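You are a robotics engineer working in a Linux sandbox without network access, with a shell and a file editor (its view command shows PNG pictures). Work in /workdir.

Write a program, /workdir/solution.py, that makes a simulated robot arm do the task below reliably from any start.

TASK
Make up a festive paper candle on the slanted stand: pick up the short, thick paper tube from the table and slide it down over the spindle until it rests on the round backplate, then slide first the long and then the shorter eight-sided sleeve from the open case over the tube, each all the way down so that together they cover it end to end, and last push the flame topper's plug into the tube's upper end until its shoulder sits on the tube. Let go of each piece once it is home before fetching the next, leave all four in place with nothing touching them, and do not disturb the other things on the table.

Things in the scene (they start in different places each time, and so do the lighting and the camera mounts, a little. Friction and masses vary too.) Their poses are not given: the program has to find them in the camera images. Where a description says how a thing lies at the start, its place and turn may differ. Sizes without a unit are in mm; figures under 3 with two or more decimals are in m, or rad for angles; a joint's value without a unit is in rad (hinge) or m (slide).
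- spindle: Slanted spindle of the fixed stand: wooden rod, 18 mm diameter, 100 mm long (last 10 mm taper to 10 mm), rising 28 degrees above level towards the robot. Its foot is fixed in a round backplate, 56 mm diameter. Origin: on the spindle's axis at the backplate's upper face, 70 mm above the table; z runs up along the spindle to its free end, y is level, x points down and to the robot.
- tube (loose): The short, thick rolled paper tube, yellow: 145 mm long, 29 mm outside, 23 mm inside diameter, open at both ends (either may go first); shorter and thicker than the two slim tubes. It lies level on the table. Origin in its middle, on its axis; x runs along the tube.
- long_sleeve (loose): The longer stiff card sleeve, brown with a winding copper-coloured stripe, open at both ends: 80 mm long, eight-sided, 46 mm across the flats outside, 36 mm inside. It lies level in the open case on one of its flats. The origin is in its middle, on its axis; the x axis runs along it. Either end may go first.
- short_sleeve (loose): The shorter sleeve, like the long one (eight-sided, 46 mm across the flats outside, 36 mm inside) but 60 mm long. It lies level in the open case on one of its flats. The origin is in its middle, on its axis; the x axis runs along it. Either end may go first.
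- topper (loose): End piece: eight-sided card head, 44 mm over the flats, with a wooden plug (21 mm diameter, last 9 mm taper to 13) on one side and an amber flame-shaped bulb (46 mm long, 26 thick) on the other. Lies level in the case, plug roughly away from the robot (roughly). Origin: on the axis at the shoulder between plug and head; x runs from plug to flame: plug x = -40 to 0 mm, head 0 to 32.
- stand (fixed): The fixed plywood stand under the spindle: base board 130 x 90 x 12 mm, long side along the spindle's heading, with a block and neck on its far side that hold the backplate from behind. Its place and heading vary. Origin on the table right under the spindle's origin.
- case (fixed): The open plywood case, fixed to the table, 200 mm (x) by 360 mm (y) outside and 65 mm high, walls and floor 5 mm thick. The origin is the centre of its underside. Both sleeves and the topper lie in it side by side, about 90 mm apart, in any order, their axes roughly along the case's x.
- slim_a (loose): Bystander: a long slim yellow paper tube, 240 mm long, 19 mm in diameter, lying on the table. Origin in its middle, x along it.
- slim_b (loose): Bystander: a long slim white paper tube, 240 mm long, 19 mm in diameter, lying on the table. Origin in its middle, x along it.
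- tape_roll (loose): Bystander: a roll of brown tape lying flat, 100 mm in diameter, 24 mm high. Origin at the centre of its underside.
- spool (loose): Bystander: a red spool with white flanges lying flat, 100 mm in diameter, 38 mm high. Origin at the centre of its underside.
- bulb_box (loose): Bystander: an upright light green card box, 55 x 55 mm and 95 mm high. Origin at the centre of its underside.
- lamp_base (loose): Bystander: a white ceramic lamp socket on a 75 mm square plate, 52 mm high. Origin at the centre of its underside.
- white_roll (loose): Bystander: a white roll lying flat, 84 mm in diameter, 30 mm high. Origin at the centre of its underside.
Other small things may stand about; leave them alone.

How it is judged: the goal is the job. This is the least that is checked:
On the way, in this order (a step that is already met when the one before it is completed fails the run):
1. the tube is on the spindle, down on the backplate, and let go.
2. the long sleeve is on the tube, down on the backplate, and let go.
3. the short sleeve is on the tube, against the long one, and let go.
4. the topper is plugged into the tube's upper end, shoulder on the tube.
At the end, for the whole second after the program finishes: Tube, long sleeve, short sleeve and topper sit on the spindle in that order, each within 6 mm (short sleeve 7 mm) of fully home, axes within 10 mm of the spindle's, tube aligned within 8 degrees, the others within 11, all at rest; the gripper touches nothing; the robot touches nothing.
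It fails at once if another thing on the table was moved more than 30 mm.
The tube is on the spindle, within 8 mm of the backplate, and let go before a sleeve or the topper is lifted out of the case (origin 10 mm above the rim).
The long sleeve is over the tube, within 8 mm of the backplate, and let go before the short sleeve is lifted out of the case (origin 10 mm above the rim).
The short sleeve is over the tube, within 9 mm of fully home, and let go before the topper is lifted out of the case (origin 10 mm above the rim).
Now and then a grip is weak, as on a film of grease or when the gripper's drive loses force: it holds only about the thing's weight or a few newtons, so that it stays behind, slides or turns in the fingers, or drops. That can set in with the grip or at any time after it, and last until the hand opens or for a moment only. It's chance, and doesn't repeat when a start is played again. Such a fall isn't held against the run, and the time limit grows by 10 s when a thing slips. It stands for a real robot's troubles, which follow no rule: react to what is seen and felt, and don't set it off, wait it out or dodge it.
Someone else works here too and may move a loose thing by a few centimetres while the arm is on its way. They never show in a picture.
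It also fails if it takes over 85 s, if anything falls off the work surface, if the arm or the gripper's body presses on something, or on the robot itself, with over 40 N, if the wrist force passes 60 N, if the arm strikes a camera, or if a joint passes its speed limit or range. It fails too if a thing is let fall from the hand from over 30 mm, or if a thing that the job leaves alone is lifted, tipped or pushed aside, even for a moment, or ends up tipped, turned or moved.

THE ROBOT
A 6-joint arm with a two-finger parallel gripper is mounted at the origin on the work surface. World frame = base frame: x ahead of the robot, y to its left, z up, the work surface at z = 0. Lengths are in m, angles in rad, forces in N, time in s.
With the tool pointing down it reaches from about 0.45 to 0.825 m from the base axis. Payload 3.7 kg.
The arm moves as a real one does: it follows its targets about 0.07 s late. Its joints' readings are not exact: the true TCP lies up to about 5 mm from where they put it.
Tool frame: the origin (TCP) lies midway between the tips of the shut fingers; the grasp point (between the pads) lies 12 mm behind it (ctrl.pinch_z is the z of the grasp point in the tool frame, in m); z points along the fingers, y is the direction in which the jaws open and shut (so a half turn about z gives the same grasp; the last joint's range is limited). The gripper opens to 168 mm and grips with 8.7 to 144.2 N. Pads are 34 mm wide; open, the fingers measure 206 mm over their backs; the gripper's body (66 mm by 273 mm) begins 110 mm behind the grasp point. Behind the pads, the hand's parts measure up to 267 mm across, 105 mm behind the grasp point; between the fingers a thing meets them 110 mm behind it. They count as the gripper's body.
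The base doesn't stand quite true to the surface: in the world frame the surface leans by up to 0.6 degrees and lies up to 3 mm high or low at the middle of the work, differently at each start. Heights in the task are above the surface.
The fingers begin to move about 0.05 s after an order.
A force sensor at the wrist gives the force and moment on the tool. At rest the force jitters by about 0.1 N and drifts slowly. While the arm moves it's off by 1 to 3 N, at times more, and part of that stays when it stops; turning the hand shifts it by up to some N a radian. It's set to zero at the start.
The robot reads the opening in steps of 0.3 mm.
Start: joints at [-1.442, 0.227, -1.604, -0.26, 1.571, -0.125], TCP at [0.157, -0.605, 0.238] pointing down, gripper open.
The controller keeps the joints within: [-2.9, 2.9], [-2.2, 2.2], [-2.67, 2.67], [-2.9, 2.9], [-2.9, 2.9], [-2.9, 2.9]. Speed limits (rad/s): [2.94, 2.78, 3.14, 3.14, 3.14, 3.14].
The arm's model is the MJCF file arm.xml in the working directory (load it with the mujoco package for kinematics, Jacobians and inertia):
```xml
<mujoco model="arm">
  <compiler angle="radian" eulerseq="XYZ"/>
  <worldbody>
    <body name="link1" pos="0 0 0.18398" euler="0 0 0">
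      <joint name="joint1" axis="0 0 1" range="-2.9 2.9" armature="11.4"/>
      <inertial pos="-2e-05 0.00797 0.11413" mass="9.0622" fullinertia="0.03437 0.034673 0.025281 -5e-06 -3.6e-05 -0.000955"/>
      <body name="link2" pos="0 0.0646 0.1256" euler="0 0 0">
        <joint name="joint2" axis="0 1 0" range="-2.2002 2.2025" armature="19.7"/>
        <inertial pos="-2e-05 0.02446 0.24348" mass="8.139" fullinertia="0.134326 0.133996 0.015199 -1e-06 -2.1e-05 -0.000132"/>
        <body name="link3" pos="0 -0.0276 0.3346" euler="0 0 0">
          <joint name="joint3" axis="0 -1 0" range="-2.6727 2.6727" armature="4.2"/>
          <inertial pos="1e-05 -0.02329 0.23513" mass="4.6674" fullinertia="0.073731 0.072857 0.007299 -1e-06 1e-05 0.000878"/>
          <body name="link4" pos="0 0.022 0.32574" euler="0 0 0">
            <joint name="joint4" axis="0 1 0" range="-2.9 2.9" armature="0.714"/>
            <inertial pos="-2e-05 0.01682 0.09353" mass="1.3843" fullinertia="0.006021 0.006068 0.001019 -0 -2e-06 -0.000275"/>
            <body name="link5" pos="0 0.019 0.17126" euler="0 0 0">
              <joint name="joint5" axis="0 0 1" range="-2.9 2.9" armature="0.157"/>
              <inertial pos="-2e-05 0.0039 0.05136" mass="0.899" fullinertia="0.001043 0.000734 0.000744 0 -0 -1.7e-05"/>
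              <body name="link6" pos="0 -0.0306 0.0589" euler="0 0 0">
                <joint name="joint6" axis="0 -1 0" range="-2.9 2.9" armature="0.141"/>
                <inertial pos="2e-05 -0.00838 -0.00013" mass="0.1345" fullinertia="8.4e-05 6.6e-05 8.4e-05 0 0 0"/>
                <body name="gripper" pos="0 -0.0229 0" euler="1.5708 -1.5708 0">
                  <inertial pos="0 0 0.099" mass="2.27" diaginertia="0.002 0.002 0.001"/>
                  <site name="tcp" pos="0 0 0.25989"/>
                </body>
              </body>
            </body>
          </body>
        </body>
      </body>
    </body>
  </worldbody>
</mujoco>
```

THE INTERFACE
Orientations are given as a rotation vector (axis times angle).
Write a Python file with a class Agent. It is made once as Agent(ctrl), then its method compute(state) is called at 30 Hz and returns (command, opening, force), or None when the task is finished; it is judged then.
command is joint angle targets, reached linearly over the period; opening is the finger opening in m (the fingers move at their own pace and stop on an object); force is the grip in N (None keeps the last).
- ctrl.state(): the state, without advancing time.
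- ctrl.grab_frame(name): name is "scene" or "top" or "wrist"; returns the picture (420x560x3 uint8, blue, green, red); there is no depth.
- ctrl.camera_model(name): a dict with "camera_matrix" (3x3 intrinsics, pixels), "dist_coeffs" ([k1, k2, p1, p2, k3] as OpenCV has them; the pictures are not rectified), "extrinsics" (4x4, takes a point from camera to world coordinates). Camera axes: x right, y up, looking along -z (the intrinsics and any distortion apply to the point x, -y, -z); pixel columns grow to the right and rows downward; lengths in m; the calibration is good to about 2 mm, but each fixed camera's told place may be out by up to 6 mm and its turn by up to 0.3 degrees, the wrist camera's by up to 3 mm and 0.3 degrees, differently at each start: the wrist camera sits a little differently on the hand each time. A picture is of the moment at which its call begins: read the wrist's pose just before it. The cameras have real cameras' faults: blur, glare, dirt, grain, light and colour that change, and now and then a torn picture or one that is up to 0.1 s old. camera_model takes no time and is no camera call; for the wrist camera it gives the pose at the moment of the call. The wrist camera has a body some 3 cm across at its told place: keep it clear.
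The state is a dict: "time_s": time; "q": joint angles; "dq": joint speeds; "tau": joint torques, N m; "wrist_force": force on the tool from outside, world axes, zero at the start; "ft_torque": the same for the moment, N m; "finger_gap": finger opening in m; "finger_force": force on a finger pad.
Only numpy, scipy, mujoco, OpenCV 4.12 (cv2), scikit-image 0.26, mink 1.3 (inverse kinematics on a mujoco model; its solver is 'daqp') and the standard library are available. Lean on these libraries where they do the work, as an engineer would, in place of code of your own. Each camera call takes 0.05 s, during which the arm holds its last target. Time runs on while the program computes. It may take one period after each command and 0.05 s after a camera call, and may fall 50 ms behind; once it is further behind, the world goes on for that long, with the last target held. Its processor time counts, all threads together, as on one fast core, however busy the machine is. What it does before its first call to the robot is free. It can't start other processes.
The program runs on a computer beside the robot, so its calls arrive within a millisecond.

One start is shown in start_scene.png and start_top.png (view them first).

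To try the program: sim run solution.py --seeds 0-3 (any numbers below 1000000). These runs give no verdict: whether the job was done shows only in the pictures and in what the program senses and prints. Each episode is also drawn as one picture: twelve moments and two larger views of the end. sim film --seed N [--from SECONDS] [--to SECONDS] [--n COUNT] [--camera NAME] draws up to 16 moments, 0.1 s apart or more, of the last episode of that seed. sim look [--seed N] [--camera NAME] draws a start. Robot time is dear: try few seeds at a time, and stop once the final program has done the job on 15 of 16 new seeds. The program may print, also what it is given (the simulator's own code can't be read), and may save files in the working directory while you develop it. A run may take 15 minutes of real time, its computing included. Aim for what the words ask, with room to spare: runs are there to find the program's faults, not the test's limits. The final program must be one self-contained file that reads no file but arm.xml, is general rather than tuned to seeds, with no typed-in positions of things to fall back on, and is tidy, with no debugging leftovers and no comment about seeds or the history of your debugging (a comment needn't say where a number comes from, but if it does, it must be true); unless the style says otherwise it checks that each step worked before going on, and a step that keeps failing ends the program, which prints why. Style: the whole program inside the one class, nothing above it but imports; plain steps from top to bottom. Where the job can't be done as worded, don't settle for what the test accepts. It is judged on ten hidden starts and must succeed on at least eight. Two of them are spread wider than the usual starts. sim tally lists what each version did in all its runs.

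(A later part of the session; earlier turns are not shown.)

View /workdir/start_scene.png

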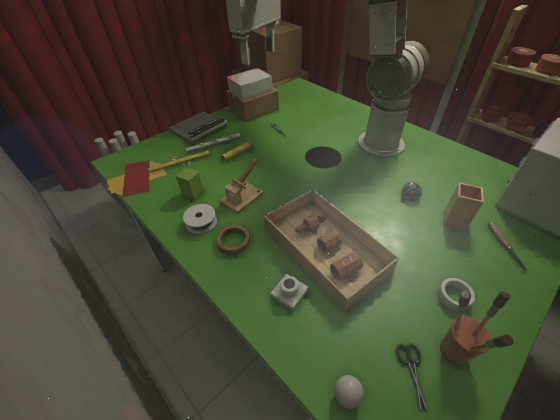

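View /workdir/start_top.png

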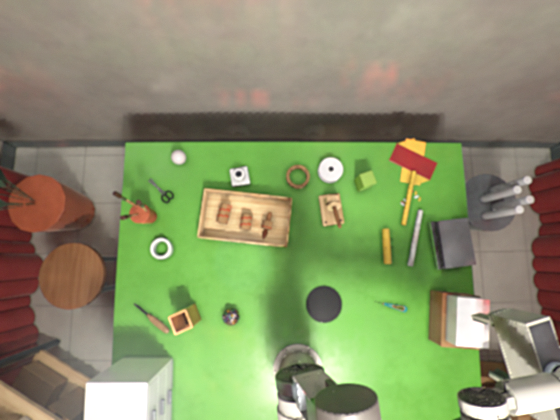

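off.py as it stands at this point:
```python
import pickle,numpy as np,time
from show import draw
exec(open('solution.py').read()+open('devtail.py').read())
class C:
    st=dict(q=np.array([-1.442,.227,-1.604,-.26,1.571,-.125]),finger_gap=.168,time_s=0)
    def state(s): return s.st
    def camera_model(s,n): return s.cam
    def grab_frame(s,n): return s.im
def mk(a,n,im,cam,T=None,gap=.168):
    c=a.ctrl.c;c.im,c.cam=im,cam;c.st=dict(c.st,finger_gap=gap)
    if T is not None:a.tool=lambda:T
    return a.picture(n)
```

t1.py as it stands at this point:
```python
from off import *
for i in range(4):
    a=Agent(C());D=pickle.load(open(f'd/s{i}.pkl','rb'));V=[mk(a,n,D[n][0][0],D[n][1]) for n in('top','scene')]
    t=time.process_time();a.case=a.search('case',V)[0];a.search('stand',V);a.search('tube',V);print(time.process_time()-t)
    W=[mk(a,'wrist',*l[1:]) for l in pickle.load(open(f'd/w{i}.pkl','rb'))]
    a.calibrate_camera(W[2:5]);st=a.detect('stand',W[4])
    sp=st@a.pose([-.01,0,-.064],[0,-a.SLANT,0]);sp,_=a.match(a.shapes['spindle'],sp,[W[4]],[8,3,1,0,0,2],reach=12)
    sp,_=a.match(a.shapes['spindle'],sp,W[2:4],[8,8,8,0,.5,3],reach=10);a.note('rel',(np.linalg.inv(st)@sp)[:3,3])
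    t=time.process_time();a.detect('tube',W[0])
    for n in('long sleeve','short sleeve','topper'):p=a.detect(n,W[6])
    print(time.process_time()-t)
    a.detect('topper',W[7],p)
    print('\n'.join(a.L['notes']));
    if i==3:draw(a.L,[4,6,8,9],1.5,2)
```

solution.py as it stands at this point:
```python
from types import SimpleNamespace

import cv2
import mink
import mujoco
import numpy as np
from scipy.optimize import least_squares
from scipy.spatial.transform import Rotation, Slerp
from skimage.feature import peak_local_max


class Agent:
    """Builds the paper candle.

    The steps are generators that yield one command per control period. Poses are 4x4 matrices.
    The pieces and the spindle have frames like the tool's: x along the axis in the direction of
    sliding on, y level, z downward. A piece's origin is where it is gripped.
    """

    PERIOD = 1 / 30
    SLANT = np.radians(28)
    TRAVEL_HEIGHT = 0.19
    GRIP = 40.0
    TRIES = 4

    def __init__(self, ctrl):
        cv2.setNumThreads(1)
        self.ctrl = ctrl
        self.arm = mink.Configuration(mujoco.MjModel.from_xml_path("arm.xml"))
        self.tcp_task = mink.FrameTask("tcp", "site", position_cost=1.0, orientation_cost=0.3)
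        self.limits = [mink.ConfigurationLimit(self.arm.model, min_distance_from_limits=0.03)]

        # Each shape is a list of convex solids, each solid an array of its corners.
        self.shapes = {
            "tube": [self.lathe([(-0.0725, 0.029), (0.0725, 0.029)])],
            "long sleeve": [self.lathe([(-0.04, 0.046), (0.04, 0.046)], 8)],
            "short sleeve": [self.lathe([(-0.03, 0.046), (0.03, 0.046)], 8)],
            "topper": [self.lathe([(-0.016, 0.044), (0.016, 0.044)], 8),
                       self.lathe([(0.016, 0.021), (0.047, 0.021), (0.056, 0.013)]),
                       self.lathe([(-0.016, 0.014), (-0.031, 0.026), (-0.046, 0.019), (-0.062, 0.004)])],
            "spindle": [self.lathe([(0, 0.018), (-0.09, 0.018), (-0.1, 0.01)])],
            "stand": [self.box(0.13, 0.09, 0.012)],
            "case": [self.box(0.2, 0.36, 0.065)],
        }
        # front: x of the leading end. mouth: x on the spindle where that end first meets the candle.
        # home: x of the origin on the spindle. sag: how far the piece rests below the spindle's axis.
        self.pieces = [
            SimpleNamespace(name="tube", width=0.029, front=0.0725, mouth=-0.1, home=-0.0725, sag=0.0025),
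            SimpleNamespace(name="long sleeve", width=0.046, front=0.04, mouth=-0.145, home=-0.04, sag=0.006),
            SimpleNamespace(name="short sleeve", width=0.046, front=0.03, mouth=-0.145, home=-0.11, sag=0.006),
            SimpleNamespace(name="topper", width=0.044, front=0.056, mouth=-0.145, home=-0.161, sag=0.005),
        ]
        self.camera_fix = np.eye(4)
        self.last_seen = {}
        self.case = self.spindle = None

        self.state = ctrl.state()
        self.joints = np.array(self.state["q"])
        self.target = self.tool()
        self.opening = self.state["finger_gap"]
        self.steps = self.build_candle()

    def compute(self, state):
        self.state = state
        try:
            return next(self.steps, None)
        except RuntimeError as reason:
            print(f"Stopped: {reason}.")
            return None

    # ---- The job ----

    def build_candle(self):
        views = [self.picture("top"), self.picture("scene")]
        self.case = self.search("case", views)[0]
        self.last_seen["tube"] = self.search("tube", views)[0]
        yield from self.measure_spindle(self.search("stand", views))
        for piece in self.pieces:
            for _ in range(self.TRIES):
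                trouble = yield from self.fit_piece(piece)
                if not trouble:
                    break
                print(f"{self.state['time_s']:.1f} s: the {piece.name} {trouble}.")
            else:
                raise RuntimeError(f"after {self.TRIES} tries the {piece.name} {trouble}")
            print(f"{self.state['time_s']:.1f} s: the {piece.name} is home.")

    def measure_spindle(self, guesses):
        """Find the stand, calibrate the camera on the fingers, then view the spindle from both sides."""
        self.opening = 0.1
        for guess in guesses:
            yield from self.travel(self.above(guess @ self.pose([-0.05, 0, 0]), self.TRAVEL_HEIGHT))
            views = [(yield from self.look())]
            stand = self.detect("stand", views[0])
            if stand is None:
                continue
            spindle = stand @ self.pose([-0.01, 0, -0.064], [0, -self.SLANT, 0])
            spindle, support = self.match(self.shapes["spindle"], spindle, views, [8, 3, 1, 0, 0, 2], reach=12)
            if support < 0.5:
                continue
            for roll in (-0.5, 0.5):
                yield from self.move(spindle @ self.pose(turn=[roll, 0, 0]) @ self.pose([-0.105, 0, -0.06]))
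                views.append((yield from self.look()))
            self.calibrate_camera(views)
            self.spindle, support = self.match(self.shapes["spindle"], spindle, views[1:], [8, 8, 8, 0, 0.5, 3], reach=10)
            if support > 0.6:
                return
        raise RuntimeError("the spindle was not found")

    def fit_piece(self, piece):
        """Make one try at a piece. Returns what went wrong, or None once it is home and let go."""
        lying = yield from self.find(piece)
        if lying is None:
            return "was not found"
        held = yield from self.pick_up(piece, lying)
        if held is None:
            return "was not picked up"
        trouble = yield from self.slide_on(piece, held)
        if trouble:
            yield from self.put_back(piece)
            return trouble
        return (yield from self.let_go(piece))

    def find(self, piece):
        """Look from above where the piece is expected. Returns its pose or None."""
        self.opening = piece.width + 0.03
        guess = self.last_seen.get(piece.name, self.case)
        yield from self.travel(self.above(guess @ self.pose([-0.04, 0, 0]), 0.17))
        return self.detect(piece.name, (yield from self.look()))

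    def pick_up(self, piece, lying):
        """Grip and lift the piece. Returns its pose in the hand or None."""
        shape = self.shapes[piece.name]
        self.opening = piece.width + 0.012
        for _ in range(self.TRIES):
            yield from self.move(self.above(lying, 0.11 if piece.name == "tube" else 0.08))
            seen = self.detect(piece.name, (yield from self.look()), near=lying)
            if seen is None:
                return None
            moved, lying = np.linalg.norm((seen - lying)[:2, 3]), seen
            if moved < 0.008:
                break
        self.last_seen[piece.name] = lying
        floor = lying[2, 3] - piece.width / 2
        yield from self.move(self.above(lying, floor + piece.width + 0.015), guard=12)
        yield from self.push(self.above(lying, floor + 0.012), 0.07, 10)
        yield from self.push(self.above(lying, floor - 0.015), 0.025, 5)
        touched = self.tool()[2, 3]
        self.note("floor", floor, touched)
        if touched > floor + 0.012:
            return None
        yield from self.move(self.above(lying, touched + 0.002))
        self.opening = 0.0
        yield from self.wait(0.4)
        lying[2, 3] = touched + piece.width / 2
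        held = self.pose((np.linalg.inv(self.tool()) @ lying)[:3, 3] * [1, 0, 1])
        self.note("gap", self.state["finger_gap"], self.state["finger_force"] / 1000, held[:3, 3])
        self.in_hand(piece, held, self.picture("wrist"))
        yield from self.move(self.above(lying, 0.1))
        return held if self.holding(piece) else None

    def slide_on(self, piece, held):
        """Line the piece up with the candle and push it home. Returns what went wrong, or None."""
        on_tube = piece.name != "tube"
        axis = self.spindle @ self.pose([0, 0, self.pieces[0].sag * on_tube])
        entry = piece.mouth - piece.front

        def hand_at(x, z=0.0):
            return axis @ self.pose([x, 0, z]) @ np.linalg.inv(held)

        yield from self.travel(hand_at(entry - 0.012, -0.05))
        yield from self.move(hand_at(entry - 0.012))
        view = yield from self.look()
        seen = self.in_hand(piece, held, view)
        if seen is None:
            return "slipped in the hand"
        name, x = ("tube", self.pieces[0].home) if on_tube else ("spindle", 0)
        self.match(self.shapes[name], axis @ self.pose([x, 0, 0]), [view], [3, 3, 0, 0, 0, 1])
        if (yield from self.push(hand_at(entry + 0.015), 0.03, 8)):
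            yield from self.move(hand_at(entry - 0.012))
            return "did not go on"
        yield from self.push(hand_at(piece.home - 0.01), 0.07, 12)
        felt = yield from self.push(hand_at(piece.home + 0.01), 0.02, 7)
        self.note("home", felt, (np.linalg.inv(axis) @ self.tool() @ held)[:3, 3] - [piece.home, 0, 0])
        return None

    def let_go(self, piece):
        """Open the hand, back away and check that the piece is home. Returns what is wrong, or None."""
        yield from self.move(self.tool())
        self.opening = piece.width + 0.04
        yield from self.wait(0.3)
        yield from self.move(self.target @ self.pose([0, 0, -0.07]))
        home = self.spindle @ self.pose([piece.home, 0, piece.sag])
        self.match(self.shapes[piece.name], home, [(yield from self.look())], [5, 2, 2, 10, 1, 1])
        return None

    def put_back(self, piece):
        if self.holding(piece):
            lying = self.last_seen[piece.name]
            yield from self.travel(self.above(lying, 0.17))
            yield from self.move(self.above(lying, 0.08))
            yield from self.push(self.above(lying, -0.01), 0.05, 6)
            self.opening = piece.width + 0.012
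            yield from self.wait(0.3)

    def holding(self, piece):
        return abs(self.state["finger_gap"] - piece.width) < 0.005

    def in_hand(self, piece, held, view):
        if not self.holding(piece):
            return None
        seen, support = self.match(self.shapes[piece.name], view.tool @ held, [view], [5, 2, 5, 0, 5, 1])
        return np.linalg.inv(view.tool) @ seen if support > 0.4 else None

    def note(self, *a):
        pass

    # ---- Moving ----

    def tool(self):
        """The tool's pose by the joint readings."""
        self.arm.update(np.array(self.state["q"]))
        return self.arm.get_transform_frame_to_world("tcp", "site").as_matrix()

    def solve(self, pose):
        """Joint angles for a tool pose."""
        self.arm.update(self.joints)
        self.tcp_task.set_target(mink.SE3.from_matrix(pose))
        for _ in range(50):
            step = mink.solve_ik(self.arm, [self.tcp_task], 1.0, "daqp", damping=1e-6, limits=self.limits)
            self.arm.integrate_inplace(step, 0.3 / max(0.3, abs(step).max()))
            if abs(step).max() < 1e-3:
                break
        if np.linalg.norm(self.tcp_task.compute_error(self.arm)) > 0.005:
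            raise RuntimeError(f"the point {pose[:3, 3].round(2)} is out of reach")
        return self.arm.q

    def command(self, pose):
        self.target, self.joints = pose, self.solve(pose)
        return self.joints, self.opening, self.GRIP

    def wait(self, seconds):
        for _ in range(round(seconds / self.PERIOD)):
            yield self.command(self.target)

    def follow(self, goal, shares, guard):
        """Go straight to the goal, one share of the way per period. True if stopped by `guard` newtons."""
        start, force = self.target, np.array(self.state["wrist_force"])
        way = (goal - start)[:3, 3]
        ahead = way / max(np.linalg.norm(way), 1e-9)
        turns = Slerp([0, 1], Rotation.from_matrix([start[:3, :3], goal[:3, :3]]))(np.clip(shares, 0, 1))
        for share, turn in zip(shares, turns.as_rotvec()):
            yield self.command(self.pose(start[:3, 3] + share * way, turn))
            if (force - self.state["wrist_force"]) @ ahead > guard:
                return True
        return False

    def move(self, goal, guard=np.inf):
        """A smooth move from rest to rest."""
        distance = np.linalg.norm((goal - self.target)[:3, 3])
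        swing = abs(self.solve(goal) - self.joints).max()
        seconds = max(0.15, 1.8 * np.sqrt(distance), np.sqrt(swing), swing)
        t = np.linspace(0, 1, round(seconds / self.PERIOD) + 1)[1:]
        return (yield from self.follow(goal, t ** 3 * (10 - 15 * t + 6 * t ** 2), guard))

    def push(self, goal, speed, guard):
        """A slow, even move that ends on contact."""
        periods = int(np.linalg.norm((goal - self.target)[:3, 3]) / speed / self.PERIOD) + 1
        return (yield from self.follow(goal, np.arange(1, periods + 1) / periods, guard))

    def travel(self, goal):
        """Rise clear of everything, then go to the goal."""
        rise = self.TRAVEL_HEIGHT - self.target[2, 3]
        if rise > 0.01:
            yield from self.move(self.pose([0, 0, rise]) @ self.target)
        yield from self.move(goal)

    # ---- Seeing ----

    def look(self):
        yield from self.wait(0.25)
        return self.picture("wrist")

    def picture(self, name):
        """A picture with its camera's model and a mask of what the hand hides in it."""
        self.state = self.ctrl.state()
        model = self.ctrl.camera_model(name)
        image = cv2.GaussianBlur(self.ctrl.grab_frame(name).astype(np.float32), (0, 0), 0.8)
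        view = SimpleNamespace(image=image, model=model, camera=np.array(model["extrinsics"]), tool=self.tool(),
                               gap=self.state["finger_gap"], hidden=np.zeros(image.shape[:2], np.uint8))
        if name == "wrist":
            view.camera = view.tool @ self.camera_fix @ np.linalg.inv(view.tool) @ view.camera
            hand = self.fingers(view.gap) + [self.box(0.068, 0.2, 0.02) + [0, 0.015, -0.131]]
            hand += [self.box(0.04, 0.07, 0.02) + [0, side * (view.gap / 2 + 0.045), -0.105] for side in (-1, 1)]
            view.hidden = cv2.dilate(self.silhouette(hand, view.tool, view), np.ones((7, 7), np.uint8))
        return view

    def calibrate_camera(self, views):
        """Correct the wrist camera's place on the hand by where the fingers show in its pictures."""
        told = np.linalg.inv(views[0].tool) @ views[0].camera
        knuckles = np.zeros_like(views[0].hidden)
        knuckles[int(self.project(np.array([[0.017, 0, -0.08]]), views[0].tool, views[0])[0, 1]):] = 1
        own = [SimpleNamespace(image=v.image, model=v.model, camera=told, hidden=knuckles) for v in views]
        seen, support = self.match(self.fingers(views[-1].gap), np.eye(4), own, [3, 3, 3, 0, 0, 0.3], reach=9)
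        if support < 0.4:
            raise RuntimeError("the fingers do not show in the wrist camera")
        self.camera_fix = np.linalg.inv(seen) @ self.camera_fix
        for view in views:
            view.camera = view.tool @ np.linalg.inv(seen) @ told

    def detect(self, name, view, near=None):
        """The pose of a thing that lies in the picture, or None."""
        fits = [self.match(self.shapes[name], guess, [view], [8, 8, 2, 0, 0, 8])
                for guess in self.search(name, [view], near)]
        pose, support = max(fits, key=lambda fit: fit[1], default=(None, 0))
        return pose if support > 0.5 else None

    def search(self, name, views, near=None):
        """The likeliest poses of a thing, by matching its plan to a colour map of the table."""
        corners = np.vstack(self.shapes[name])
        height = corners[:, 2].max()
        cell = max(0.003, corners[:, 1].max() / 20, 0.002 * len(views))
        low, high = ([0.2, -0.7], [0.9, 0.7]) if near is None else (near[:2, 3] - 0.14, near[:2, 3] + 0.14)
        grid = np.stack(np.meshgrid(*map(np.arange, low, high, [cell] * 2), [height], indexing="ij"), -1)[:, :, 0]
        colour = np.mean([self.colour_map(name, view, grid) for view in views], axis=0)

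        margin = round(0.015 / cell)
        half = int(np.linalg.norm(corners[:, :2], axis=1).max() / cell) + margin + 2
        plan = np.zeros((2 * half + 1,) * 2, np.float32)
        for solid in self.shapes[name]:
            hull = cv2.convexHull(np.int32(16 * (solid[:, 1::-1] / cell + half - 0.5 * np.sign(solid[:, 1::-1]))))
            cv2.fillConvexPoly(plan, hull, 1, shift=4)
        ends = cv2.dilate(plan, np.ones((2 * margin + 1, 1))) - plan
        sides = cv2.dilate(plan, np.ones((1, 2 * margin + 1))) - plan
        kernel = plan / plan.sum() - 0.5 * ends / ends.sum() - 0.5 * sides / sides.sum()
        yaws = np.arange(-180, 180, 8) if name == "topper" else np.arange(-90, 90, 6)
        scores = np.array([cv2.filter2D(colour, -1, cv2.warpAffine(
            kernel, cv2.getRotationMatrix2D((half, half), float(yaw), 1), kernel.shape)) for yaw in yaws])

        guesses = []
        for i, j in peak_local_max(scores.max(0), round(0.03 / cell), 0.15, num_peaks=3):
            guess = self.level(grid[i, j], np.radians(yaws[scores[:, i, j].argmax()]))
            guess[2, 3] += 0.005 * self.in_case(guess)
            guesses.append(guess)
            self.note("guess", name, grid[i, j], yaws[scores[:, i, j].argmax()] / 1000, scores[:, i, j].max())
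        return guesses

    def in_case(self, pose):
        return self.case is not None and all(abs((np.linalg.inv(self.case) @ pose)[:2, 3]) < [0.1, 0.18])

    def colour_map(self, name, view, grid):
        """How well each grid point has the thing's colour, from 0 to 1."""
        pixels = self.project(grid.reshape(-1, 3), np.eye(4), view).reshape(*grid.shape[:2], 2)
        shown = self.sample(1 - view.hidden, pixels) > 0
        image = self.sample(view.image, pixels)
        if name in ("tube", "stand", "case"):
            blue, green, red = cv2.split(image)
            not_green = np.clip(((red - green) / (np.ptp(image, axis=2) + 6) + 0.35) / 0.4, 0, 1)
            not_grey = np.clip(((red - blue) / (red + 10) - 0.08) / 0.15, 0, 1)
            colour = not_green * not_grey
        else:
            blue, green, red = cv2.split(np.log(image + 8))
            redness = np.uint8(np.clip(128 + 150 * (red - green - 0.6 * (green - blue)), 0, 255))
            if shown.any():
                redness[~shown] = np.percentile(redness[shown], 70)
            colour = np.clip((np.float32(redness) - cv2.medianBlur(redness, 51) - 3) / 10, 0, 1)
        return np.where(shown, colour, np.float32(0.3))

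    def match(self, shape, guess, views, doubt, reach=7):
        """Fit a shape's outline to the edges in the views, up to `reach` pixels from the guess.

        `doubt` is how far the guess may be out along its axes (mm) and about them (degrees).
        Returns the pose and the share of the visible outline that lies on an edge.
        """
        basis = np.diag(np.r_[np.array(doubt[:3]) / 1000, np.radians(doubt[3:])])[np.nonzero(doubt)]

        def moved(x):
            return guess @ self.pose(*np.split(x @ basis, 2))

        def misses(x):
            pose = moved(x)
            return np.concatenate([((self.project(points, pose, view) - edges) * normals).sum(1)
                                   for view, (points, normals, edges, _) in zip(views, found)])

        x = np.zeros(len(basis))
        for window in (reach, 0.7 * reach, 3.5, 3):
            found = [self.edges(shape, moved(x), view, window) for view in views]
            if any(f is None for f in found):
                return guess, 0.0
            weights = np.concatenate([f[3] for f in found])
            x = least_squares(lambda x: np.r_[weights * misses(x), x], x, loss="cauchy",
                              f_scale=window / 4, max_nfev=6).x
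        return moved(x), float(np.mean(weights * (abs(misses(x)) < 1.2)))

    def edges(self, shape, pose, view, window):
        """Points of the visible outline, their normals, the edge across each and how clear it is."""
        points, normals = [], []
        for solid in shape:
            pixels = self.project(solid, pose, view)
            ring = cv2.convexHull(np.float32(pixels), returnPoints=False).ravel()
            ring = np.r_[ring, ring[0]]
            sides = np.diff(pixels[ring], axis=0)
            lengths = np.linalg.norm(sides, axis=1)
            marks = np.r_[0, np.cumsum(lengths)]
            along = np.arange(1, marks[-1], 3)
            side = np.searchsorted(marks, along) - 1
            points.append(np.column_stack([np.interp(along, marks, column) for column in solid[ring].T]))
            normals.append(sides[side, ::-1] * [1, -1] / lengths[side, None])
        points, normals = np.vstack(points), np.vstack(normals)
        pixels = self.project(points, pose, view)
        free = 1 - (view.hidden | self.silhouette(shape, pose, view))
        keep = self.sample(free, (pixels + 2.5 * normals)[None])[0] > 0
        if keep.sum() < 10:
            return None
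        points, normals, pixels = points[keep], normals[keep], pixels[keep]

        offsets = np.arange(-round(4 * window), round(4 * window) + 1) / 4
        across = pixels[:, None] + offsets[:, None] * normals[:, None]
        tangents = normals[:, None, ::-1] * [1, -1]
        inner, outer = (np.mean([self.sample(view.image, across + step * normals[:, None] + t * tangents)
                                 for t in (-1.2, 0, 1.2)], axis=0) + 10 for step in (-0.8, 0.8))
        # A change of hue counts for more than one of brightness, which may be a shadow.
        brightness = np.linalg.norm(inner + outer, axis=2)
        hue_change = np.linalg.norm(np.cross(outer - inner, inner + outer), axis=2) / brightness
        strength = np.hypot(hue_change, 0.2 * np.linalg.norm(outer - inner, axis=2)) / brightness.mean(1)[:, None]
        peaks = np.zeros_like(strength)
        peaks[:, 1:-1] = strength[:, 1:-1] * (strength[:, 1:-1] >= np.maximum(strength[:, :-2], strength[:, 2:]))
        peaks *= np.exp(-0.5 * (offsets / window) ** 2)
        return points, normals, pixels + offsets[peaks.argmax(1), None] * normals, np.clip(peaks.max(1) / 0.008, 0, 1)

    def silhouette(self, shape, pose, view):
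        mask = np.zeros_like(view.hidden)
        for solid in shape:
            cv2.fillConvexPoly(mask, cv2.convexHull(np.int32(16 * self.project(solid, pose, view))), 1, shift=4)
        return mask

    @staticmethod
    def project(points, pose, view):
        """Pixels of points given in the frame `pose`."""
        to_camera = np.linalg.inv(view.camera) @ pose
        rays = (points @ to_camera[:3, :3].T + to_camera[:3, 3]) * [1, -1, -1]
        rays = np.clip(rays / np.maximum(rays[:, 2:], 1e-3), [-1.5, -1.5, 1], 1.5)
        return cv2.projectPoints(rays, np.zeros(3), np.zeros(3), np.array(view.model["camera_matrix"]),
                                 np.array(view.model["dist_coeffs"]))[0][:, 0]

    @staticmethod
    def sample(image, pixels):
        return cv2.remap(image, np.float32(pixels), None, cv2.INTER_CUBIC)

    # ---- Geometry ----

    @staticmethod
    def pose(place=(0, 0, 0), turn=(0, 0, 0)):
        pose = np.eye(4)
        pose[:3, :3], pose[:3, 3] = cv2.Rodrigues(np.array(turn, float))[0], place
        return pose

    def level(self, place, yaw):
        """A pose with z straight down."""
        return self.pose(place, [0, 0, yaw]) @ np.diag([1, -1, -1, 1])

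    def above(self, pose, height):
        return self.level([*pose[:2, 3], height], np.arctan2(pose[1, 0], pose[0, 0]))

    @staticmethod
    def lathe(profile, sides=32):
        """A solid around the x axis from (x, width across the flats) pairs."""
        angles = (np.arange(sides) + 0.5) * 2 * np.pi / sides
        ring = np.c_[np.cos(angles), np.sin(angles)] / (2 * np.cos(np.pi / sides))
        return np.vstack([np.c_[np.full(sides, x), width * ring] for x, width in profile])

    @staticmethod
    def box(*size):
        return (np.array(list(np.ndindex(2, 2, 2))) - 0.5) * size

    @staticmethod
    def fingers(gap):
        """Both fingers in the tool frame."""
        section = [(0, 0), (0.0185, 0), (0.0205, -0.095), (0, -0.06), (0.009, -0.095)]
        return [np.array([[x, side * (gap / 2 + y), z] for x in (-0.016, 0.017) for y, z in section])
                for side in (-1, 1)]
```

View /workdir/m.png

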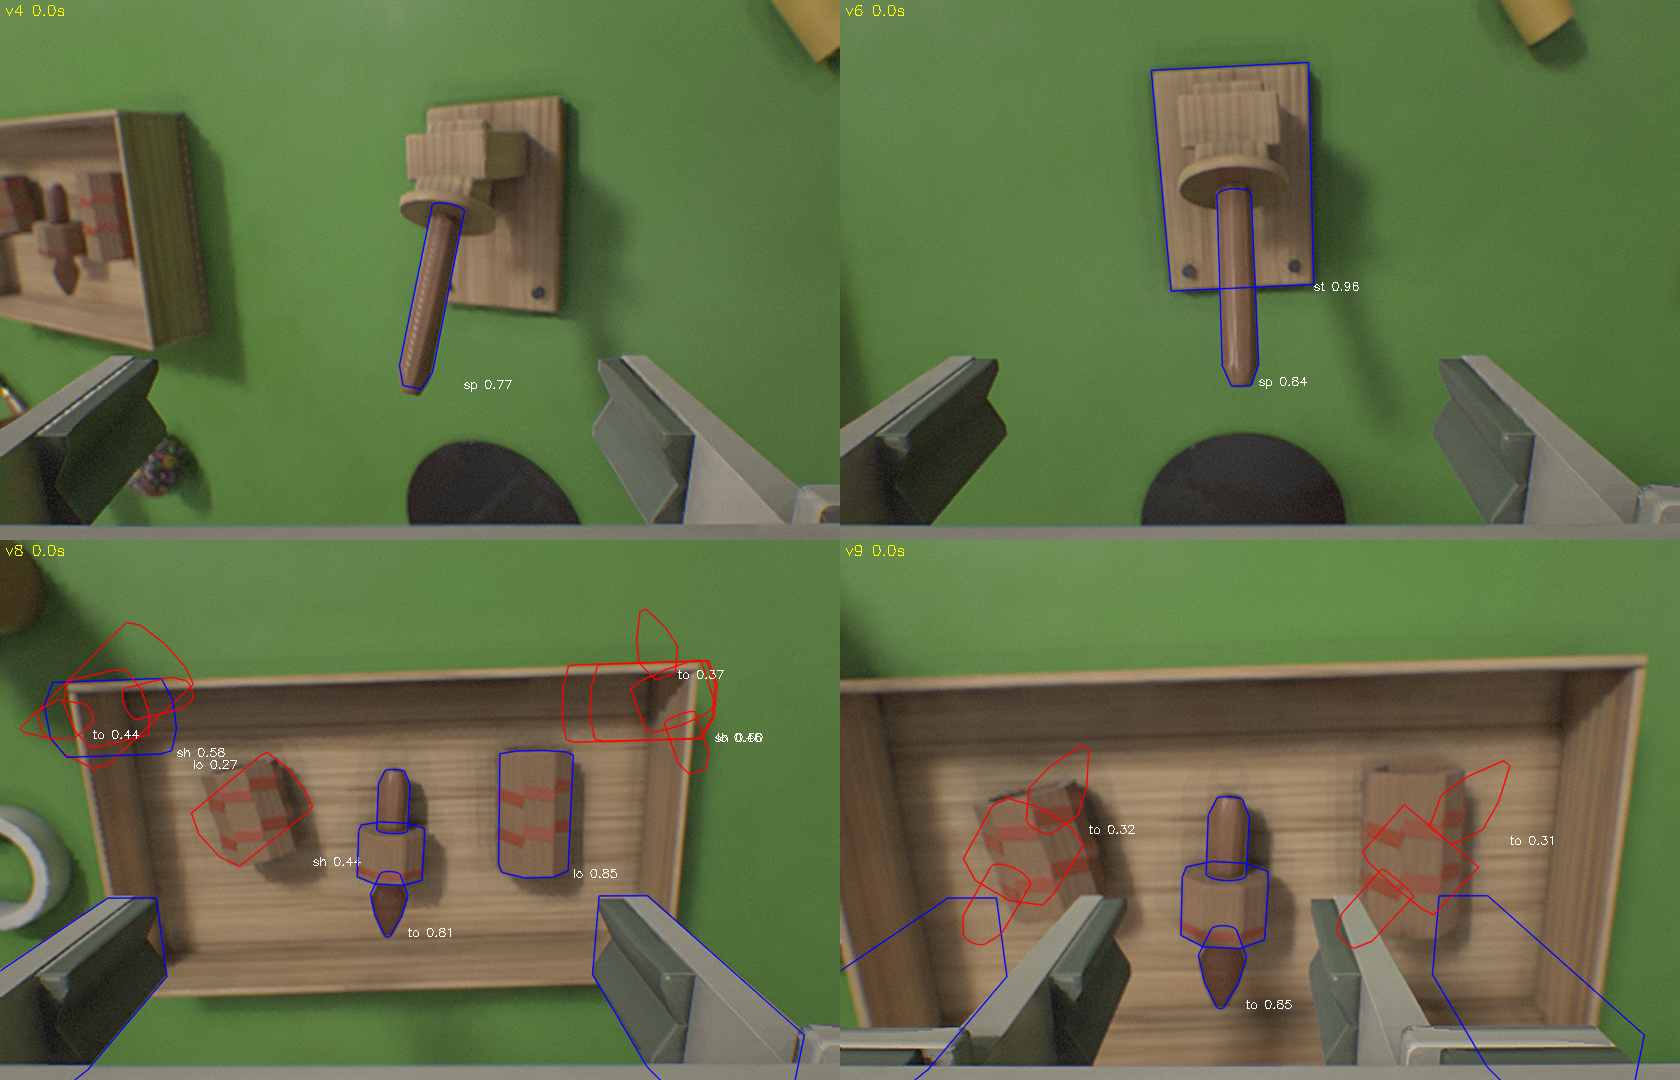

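```bash
cd /workdir; cat > ed.py <<'E'
import re
def sub(a,b,f='solution.py'):
    s=open(f).read();assert s.count(a)==1,(s.count(a),a);open(f,'w').write(s.replace(a,b))
def fn(name,new,f='solution.py'):
    s=open(f).read();m=re.search(r'    def %s\(.*?(?=\n    def |\n    @|\n    # ----|\Z)'%name,s,re.S);assert m,name
    open(f,'w').write(s[:m.start()]+(new.strip('\n')+'\n' if new else '')+s[m.end()+(0 if new else 1):])
E
python - <<'E'
from ed import *
sub('''            x = least_squares(lambda x: np.r_[weights * misses(x), x], x, loss="cauchy",
                              f_scale=window / 4, max_nfev=6).x''','''            soft = window / 3
            x = least_squares(lambda x: np.r_[0.6 * weights * soft * np.tanh(misses(x) / soft), x], x,
                              method="lm", xtol=0.01, ftol=0.01).x''')
sub('np.tanh(misses(x) / soft)','np.arctan(misses(x) / soft)')
fn('detect','''
    def detect(self, name, view, near, radius):
        """The pose of a thing that lies within `radius` of the pose `near`, or None."""
        best, best_support = None, 0.65
        for guess in self.search(name, [view], near[:2, 3] - radius, near[:2, 3] + radius):
            pose, support = self.match(self.shapes[name], guess, [view], [8, 8, 1, 0, 0, 8])
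            if support > best_support:
                best, best_support = pose, support
        return best
''')
sub('def search(self, name, views, near=None):','def search(self, name, views, low=(0.2, -0.65), high=(0.9, 0.7)):')
sub('''        low, high = ([0.2, -0.7], [0.9, 0.7]) if near is None else (near[:2, 3] - 0.14, near[:2, 3] + 0.14)
''','')
sub('''            guess[2, 3] += 0.005 * self.in_case(guess)
''','''            guess[2, 3] += 0.005 * self.in_case(grid[i, j])
''')
sub('''        colour = np.mean([self.colour_map(name, view, grid) for view in views], axis=0)
''','''        colour = np.mean([self.colour_map(name, view, grid) for view in views], axis=0, dtype=np.float32)
''')
sub('''        scores = np.array([cv2.filter2D(colour, -1, cv2.warpAffine(
            kernel, cv2.getRotationMatrix2D((half, half), float(yaw), 1), kernel.shape)) for yaw in yaws])
''','''        turned = [cv2.warpAffine(kernel, cv2.getRotationMatrix2D((half, half), yaw, 1), kernel.shape) for yaw in yaws]
        scores = np.array([cv2.filter2D(colour, -1, k, borderType=cv2.BORDER_CONSTANT) for k in turned])
''')
sub('np.arange(-180, 180, 8) if name == "topper" else np.arange(-90, 90, 6)','range(-180, 180, 8) if name == "topper" else range(-90, 90, 6)')
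fn('in_case','''
    def in_case(self, points, margin=0.0):
        if self.case is None:
            return np.zeros(points.shape[:-1], bool)
        local = (points - self.case[:3, 3]) @ self.case[:3, :2]
        return np.all(abs(local) - margin < [0.1, 0.18], axis=-1)
''')
fn('colour_map','''
    def colour_map(self, name, view, grid):
        """How well each grid point has the thing's colour, from 0 to 1.

        On the table that is any warm colour; in the case it is anything redder than the plywood.
        """
        pixels = self.project(grid.reshape(-1, 3), np.eye(4), view).reshape(*grid.shape[:2], 2)
        shown = self.sample(1 - view.hidden, pixels) > 0
        image = np.maximum(self.sample(view.image, pixels), 0) + 8
        blue, green, red = cv2.split(image)
        not_green = np.clip(((red - green) / (np.ptp(image, axis=2) + 6) + 0.35) / 0.4, 0, 1)
        not_grey = np.clip(((red - blue) / red - 0.08) / 0.15, 0, 1)
        colour = not_green * not_grey
        case, floor = self.in_case(grid, 0.015), self.in_case(grid, -0.02) & shown
        colour[case] = 0
        if floor.any() and name not in ("tube", "stand"):
            redness = np.log(red / green) - 0.6 * np.log(green / blue)
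            colour[case] = np.tanh(np.maximum(redness - np.percentile(redness[floor], 40), 0) / 0.1)[case]
        return np.where(shown, colour, 0.3)
''')
sub('self.pose([-0.01, 0, -0.064]','self.pose([0, 0, -0.064]')
sub('self.detect("stand", views[0])','self.detect("stand", views[0], guess, 0.13)')
sub('self.detect(piece.name, (yield from self.look()))','self.detect(piece.name, (yield from self.look()), guess, 0.19)')
sub('near=lying)','lying, piece.front + 0.06)')
s=open('t1.py').read().replace("W[4])\n","W[4],W[4].tool@a.pose([.08,0,0]),.13)\n").replace("-.01,0,-.064","0,0,-.064").replace("W[0])","W[0],W[0].tool,.19)").replace("W[6])","W[6],a.case,.19)").replace("W[7],p)","W[7],p,.11)").replace("a.calibrate_camera(W[2:5]);","")
open('t1.py','w').write(s)
E
python t1.py | grep -v "guess [cs][at]"
cat > t2.py <<'E'
from off import *
for i in range(12):
    a=Agent(C());D=pickle.load(open(f'd/s{i}.pkl','rb'));l=pickle.load(open('d/w0.pkl','rb'))[0];X=np.linalg.inv(l[3])@l[2]['extrinsics']
    a.calibrate_camera([mk(a,'wrist',im,D['wrist'][1],D['wrist'][1]['extrinsics']@np.linalg.inv(X)) for im in D['wrist'][0]]);print(i,a.L['notes'][-1])
    if i<4:
      for k in(4,1,5):
        a=Agent(C());l=pickle.load(open(f'd/w{i}.pkl','rb'))[k];a.calibrate_camera([mk(a,'wrist',*l[1:])]);print('    ',round(l[4],3),a.L['notes'][-1])
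E
python t2.py
```

```text
0.629480373
0.3727554910000004
  0.0 guess tube [ 472.  -334.    14.5] -18.0 674.6
  0.0 guess tube [660.  -90.   14.5] -18.0 624.2
  0.0 guess tube [ 528.  -418.    14.5] 12.0 572.5
  0.0  fit stand v[6] sup 0.96 [ 1.1 -1.6 -0.1] [ 0.   0.  -1.4] at [ 644.7 -120.7    6.1]
  0.0  fit spindle v[6] sup 0.97 [1.2 0.9 0.8] [-0.   0.  -0.1] at [ 645.1 -121.7   68.9]
  0.0  fit spindle v[4, 5] sup 0.93 [-0.9  0.1 -2.5] [ 0. -0.  0.] at [ 645.5 -121.9   71.5]
  0.0 rel [  1.1   0.9 -65.4]
  0.0 guess tube [ 466.2 -335.    14.5] -18.0 837.1
  0.0 guess tube [ 523.2 -419.    14.5] 12.0 532.3
  0.0 guess tube [ 340.2 -488.    14.5] 30.0 195.6
  0.0  fit tube v[2] sup 1.00 [-0.3 -0.7  0. ] [ 0.   0.  -2.1] at [ 466.2 -334.2   14.5]
  0.0  fit tube v[2] sup 0.58 [ 4.  -3.2  0.1] [ 0.   0.  -0.1] at [ 526.5 -415.    14.4]
  0.0  fit tube v[2] sup 0.30 [ 0.5 -1.2  0. ] [ 0.   0.  -0.7] at [ 340.1 -486.7   14.5]
  0.0 guess long sleeve [502. 399.  23.] 6.0 549.4
  0.0 guess long sleeve [523. 489.  23.] -72.0 438.9
  0.0 guess long sleeve [511. 306.  23.] 42.0 410.3
  0.0  fit long sleeve v[8] sup 0.72 [-0.7 -1.5 -0.2] [0.  0.  1.9] at [501.2 400.4  28.2]
  0.0  fit long sleeve v[8] sup 0.45 [-3.7 -2.   0.1] [ 0.   0.  -2.7] at [523.8 493.1  27.9]
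  0.0  fit long sleeve v[8] sup 0.35 [-0.8  0.5  0. ] [0.  0.  2.6] at [510.7 305.1  28. ]
  0.0 guess short sleeve [502. 402.  23.] 0.0 461.9
  0.0 guess short sleeve [511. 303.  23.] 66.0 435.9
  0.0 guess short sleeve [403. 282.  23.] -72.0 393.8
  0.0  fit short sleeve v[8] sup 0.97 [-1.6  1.7 -0.3] [ 0.  0. -4.] at [500.4 400.3  28.3]
  0.0  fit short sleeve v[8] sup 0.34 [0.9 0.2 0. ] [0.  0.  7.3] at [511.5 303.7  28. ]
  0.0  fit short sleeve v[8] sup 0.63 [ 0.   2.8 -0. ] [0.  0.  7.3] at [400.3 281.1  23. ]
  0.0 guess topper [487. 309.  22.] 12.0 438.7
  0.0 guess topper [496. 474.  22.] 164.0 362.1
  0.0 guess topper [391. 294.  22.] 100.0 355.2
  0.0  fit topper v[8] sup 0.85 [ 3.7 -1.4  0.1] [0.  0.  2.3] at [490.3 311.1  26.9]
  0.0  fit topper v[8] sup 0.44 [ 3.5 -2.4  0.1] [ 0.  0. -1.] at [492.  472.7  26.9]
  0.0  fit topper v[8] sup 0.51 [ 1.7 -1.7  0. ] [ 0.   0.  -1.5] at [389.  295.4  22. ]
  0.0 guess topper [515.3 306.1  22. ] 28.0 356.5
  0.0 guess topper [455.3 312.1  22. ] -44.0 188.7
  0.0  fit topper v[9] sup 0.38 [-2.2 -0.5 -0. ] [ 0.   0.  -3.2] at [513.1 305.6  27. ]
  0.0  fit topper v[9] sup 0.35 [-2.8  1.2  0. ] [0. 0. 2.] at [452.5 313.2  27. ]
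0.558791915
0.3390508400000001
  0.0 guess tube [ 416.  -210.    14.5] 18.0 671.9
  0.0 guess tube [600.   26.   14.5] 18.0 601.5
  0.0 guess tube [ 480.  -362.    14.5] -6.0 571.8
  0.0  fit stand v[6] sup 0.95 [ 0.7 -1.2  0.6] [0.  0.  2.5] at [601.6  -8.5   5.4]
  0.0  fit spindle v[6] sup 0.95 [1.9 0.8 1. ] [-0.  0. -0.] at [602.9  -9.   67.7]
  0.0  fit spindle v[4, 5] sup 0.84 [-1.1 -0.  -2.7] [-0.   0.   0.3] at [603.3  -8.9  70.5]
  0.0 rel [  1.5   0.8 -65.1]
  0.0 guess tube [ 410.1 -212.7   14.5] 18.0 846.4
  0.0 guess tube [575.1 -83.7  14.5] -66.0 225.3
  0.0 guess tube [ 269.1 -338.7   14.5] 60.0 152.9
  0.0  fit tube v[2] sup 1.00 [ 4.9  0.2 -0.2] [0.  0.  1.1] at [ 414.8 -211.4   14.7]
  0.0  fit tube v[2] sup 0.58 [1.  1.1 0. ] [0.  0.  2.5] at [574.5 -85.1  14.5]
  0.0  fit tube v[2] sup 0.56 [ 0.7 -1.2 -0. ] [ 0.   0.  -0.4] at [ 268.4 -337.6   14.5]
  0.0 guess long sleeve [451. 375.  23.] 12.0 563.0
  0.0 guess long sleeve [469. 183.  23.] 6.0 540.8
  0.0 guess long sleeve [445. 276.  23.] -18.0 501.0
  0.0  fit long sleeve v[8] sup 0.45 [1.4 4.  0.2] [ 0.   0.  -1.2] at [453.2 371.4  27.8]
  0.0  fit long sleeve v[8] sup 0.97 [ 5.3 -3.1  0.4] [ 0.   0.  -4.6] at [473.9 186.6  27.6]
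  0.0  fit long sleeve v[8] sup 0.42 [-1.2  0.7 -0. ] [ 0.   0.  -0.5] at [443.7 275.7  28. ]
  0.0 guess short sleeve [436. 366.  23.] -84.0 521.3
  0.0 guess short sleeve [454. 183.  23.] 12.0 506.5
  0.0 guess short sleeve [496. 189.  23.] -90.0 481.8
  0.0  fit short sleeve v[8] sup 0.53 [ 2.6 -3.1  0.2] [0.  0.  6.5] at [439.3 363.7  27.8]
  0.0  fit short sleeve v[8] sup 0.72 [-1.6  0.1 -0.2] [0.  0.  1.2] at [452.4 182.6  28.2]
  0.0  fit short sleeve v[8] sup 0.54 [-4.1  4.5 -0. ] [ 0.   0.  -5.3] at [491.5 193.1  28. ]
  0.0 guess topper [430. 279.  22.] 4.0 559.1
  0.0 guess topper [355. 177.  22.] 100.0 460.6
  0.0 guess topper [469. 183.  22.] -20.0 385.5
  0.0  fit topper v[8] sup 0.81 [3.4 1.1 0.3] [ 0.   0.  -0.2] at [433.4 278.2  26.7]
  0.0  fit topper v[8] sup 0.45 [2.6 0.6 0.1] [0. 0. 1.] at [355.1 179.6  21.9]
  0.0  fit topper v[8] sup 0.43 [-0.1 -0.6  0.1] [ 0.   0.  -2.3] at [469.2 183.6  26.9]
  0.0 guess topper [431.4 279.2  22. ] 4.0 554.7
  0.0  fit topper v[9] sup 0.81 [2.7 1.  0.8] [ 0.   0.  -0.3] at [434.2 278.3  26.2]
0.5681858979999999
0.34571590299999944
  0.0 guess tube [ 468.  -326.    14.5] -12.0 611.7
  0.0 guess tube [660.  -38.   14.5] -12.0 544.7
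  0.0 guess tube [ 300.  -578.    14.5] 84.0 519.5
  0.0  fit stand v[6] sup 0.94 [-1.3 -1.4  1.9] [0.  0.  2.1] at [638.6 -71.2   4.1]
  0.0  fit spindle v[6] sup 0.98 [1.3 0.6 1. ] [0. 0. 0.] at [639.2 -72.   66.6]
  0.0  fit spindle v[4, 5] sup 0.94 [-0.3  0.2 -1.9] [ 0.  -0.1  0. ] at [639.7 -72.3  68.5]
  0.0 rel [  1.3   0.8 -64.3]
  0.0 guess tube [ 474.  -335.7   14.5] -18.0 867.8
  0.0 guess tube [ 543.  -401.7   14.5] 0.0 563.6
  0.0 guess tube [ 342.  -488.7   14.5] 24.0 172.0
  0.0  fit tube v[2] sup 0.91 [1.5 1.9 0.9] [ 0.   0.  -1.5] at [ 474.9 -338.    13.6]
  0.0  fit tube v[2] sup 0.41 [2.6 1.4 0. ] [ 0.   0.  -2.1] at [ 545.6 -403.1   14.5]
  0.0  fit tube v[2] sup 0.32 [ 2.2 -2.5  0. ] [ 0.   0.  -2.4] at [ 343.  -485.5   14.5]
  0.0 guess long sleeve [454. 174.  23.] -12.0 499.2
  0.0 guess long sleeve [490. 264.  23.] -18.0 454.6
  0.0 guess long sleeve [412.  90.  23.] 12.0 399.8
  0.0  fit long sleeve v[8] sup 1.00 [ 1.8 -1.3  0.6] [0.  0.  1.2] at [456.1 174.9  27.4]
  0.0  fit long sleeve v[8] sup 0.39 [ 0.4 -2.1  0.1] [ 0.   0.  -1.8] at [491.1 265.8  27.9]
  0.0  fit long sleeve v[8] sup 0.39 [-1.   1.8  0. ] [0. 0. 3.] at [411.4  88.   28. ]
  0.0 guess short sleeve [490. 264.  23.] -12.0 474.6
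  0.0 guess short sleeve [439. 180.  23.] -12.0 452.0
  0.0 guess short sleeve [421.  87.  23.] 24.0 413.1
  0.0  fit short sleeve v[8] sup 0.89 [3.2 0.7 0.4] [ 0.   0.  -9.5] at [493.  262.6  27.6]
  0.0  fit short sleeve v[8] sup 0.66 [-5.1  0.9 -0. ] [0.  0.  1.1] at [433.8 180.1  28. ]
  0.0  fit short sleeve v[8] sup 0.31 [-3.6 -0.5  0. ] [ 0.   0.  -0.5] at [417.5  86.   28. ]
  0.0 guess topper [424.  87.  22.] -12.0 564.4
  0.0 guess topper [334.  99.  22.] 84.0 470.3
  0.0 guess topper [355. 306.  22.] -92.0 462.4
  0.0  fit topper v[8] sup 0.75 [ 1.4 -2.3  0.3] [ 0.  0. -0.] at [425.9  89.   26.7]
  0.0  fit topper v[8] sup 0.40 [-0.1  2.9 -0. ] [ 0.   0.  -2.2] at [336.9  98.6  22. ]
  0.0  fit topper v[8] sup 0.45 [1.7 0.8 0.1] [0. 0. 3.] at [354.2 304.3  21.9]
  0.0 guess topper [435.9  81.   22. ] -180.0 366.7
  0.0  fit topper v[9] sup 0.33 [-1.1  0.4 -0. ] [ 0.   0.  -2.9] at [437.   81.4  27. ]
0.5347296659999996
0.3301007069999997
  0.0 guess tube [ 656.  -266.    14.5] 36.0 718.3
  0.0 guess tube [508.  -78.   14.5] 0.0 559.0
  0.0 guess tube [ 832.  -486.    14.5] -18.0 508.1
  0.0  fit stand v[6] sup 0.92 [-0.2 -2.   2.2] [ 0.   0.  -2.9] at [ 498.4 -105.1    3.8]
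  0.0  fit spindle v[6] sup 0.78 [1.7 0.2 0.3] [-0.  -0.  -0.4] at [ 499.8 -105.3   66.7]
  0.0  fit spindle v[4, 5] sup 0.92 [-0.5  0.4  0.1] [0.  0.3 0.5] at [ 499.3 -105.7   66.8]
  0.0 rel [  0.9   0.6 -63. ]
  0.0 guess tube [ 638.4 -239.6   14.5] 36.0 854.6
  0.0 guess tube [ 527.4 -119.6   14.5] -24.0 531.2
  0.0 guess tube [ 590.4 -395.6   14.5] 0.0 396.2
  0.0  fit tube v[2] sup 0.98 [3.7 0.4 0.4] [ 0.   0.  -1.9] at [ 641.7 -237.7   14.1]
  0.0  fit tube v[2] sup 0.38 [0.1 0.2 0. ] [ 0.   0.  -0.2] at [ 527.5 -119.8   14.5]
  0.0  fit tube v[2] sup 0.61 [-2.   7.4 -0. ] [  0.    0.  -10.2] at [ 588.4 -402.9   14.5]
  0.0 guess long sleeve [469. 267.  23.] 0.0 422.1
  0.0 guess long sleeve [466. 459.  23.] 0.0 407.9
  0.0 guess long sleeve [430. 366.  23.] -30.0 361.1
  0.0  fit long sleeve v[8] sup 0.65 [ 0.7 -4.   0.2] [ 0.   0.  -0.3] at [469.7 271.   27.8]
  0.0  fit long sleeve v[8] sup 0.44 [-0.6  2.   0.1] [ 0.   0.  -5.3] at [465.4 457.   27.9]
  0.0  fit long sleeve v[8] sup 0.41 [-0.7 -2.3 -0. ] [0.  0.  1.5] at [430.6 368.3  28. ]
  0.0 guess short sleeve [475. 459.  23.] -66.0 490.8
  0.0 guess short sleeve [469. 270.  23.] -78.0 406.6
  0.0 guess short sleeve [412. 360.  23.] 18.0 349.1
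  0.0  fit short sleeve v[8] sup 0.46 [ 5.  -4.   0.1] [0.  0.  4.6] at [480.7 456.1  27.9]
  0.0  fit short sleeve v[8] sup 0.36 [2.2 3.8 0. ] [0.  0.  1.3] at [465.7 267.1  28. ]
  0.0  fit short sleeve v[8] sup 0.39 [-2.1  4.5 -0. ] [ 0.   0.  -3.5] at [411.3 355.1  28. ]
  0.0 guess topper [442. 366.  22.] -4.0 510.8
  0.0 guess topper [469. 270.  22.] -36.0 334.9
  0.0 guess topper [478. 456.  22.] -28.0 332.7
  0.0  fit topper v[8] sup 0.75 [1.9 0.1 0.4] [ 0.   0.  -0.5] at [443.9 365.7  26.6]
  0.0  fit topper v[8] sup 0.30 [-2.9 -2.9  0. ] [0. 0. 2.] at [468.3 274.   27. ]
  0.0  fit topper v[8] sup 0.39 [0.1 1.5 0. ] [ 0.   0.  -1.4] at [477.3 454.6  27. ]
  0.0 guess topper [441.9 366.7  22. ] -4.0 494.5
  0.0  fit topper v[9] sup 0.71 [3.5 0.2 0.9] [ 0.   0.  -0.4] at [445.4 366.3  26.1]
0   0.0  fit ? v[0, 1, 2] sup 0.83 [-0.8  0.6 -2.9] [ 0.   0.  -0.2] at [-0.8  0.6 -2.9]
     0.168   0.0  fit ? v[0] sup 0.83 [-0.8  0.5 -3. ] [ 0.   0.  -0.2] at [-0.8  0.5 -3. ]
     0.07   0.0  fit ? v[0] sup 0.78 [-1.1  0.7 -3.1] [ 0.  0. -0.] at [-1.1  0.7 -3.1]
     0.03   0.0  fit ? v[0] sup 0.81 [-1.4  0.6 -2.2] [0.  0.  0.1] at [-1.4  0.6 -2.2]
1   0.0  fit ? v[0, 1, 2] sup 0.87 [-0.5 -2.  -3.1] [ 0.   0.  -0.1] at [-0.5 -2.  -3.1]
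     0.168   0.0  fit ? v[0] sup 0.80 [-0.4 -2.5 -3.2] [ 0.   0.  -0.2] at [-0.4 -2.5 -3.2]
     0.07   0.0  fit ? v[0] sup 0.81 [-0.7 -2.1 -2.7] [0. 0. 0.] at [-0.7 -2.1 -2.7]
     0.03   0.0  fit ? v[0] sup 0.88 [-0.9 -2.2 -0.4] [ 0.  0. -0.] at [-0.9 -2.2 -0.4]
2   0.0  fit ? v[0, 1, 2] sup 0.87 [-1.4  0.6 -1.6] [0.  0.  0.2] at [-1.4  0.6 -1.6]
     0.168   0.0  fit ? v[0] sup 0.76 [-1.4  0.5 -2.4] [0.  0.  0.1] at [-1.4  0.5 -2.4]
     0.07   0.0  fit ? v[0] sup 0.79 [-1.5  0.4 -2.1] [0.  0.  0.1] at [-1.5  0.4 -2.1]
     0.03   0.0  fit ? v[0] sup 0.85 [-1.6  0.4 -1.9] [ 0.  0. -0.] at [-1.6  0.4 -1.9]
3   0.0  fit ? v[0, 1, 2] sup 0.82 [ 1.  -0.2 -3. ] [ 0.   0.  -0.2] at [ 1.  -0.2 -3. ]
     0.168   0.0  fit ? v[0] sup 0.80 [ 1.1 -0.3 -2.7] [ 0.   0.  -0.2] at [ 1.1 -0.3 -2.7]
     0.07   0.0  fit ? v[0] sup 0.82 [ 1.  -0.1 -3.6] [ 0.   0.  -0.1] at [ 1.  -0.1 -3.6]
     0.031   0.0  fit ? v[0] sup 0.85 [ 0.3 -0.2  0.6] [ 0.   0.  -0.1] at [ 0.3 -0.2  0.6]
4   0.0  fit ? v[0, 1, 2] sup 0.81 [1.2 0.3 1.3] [ 0.   0.  -0.1] at [1.2 0.3 1.3]
5   0.0  fit ? v[0, 1, 2] sup 0.85 [ 3.1  0.8 -0.2] [0.  0.  0.1] at [ 3.1  0.8 -0.2]
6   0.0  fit ? v[0, 1, 2] sup 0.88 [ 0.7  0.6 -4.3] [ 0.   0.  -0.2] at [ 0.7  0.6 -4.3]
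7   0.0  fit ? v[0, 1, 2] sup 0.84 [ 0.6 -0.9 -2.3] [ 0.   0.  -0.3] at [ 0.6 -0.9 -2.3]
8   0.0  fit ? v[0, 1, 2] sup 0.89 [ 0.1 -0.8 -2.8] [0.  0.  0.2] at [ 0.1 -0.8 -2.8]
9   0.0  fit ? v[0, 1, 2] sup 0.82 [ 1.   1.3 -3.4] [ 0.  0. -0.] at [ 1.   1.3 -3.4]
10   0.0  fit ? v[0, 1, 2] sup 0.83 [-0.9 -2.2 -1.2] [ 0.   0.  -0.2] at [-0.9 -2.2 -1.2]
11   0.0  fit ? v[0, 1, 2] sup 0.80 [-1.7  1.6 -0.4] [0.  0.  0.2] at [-1.7  1.6 -0.4]
```

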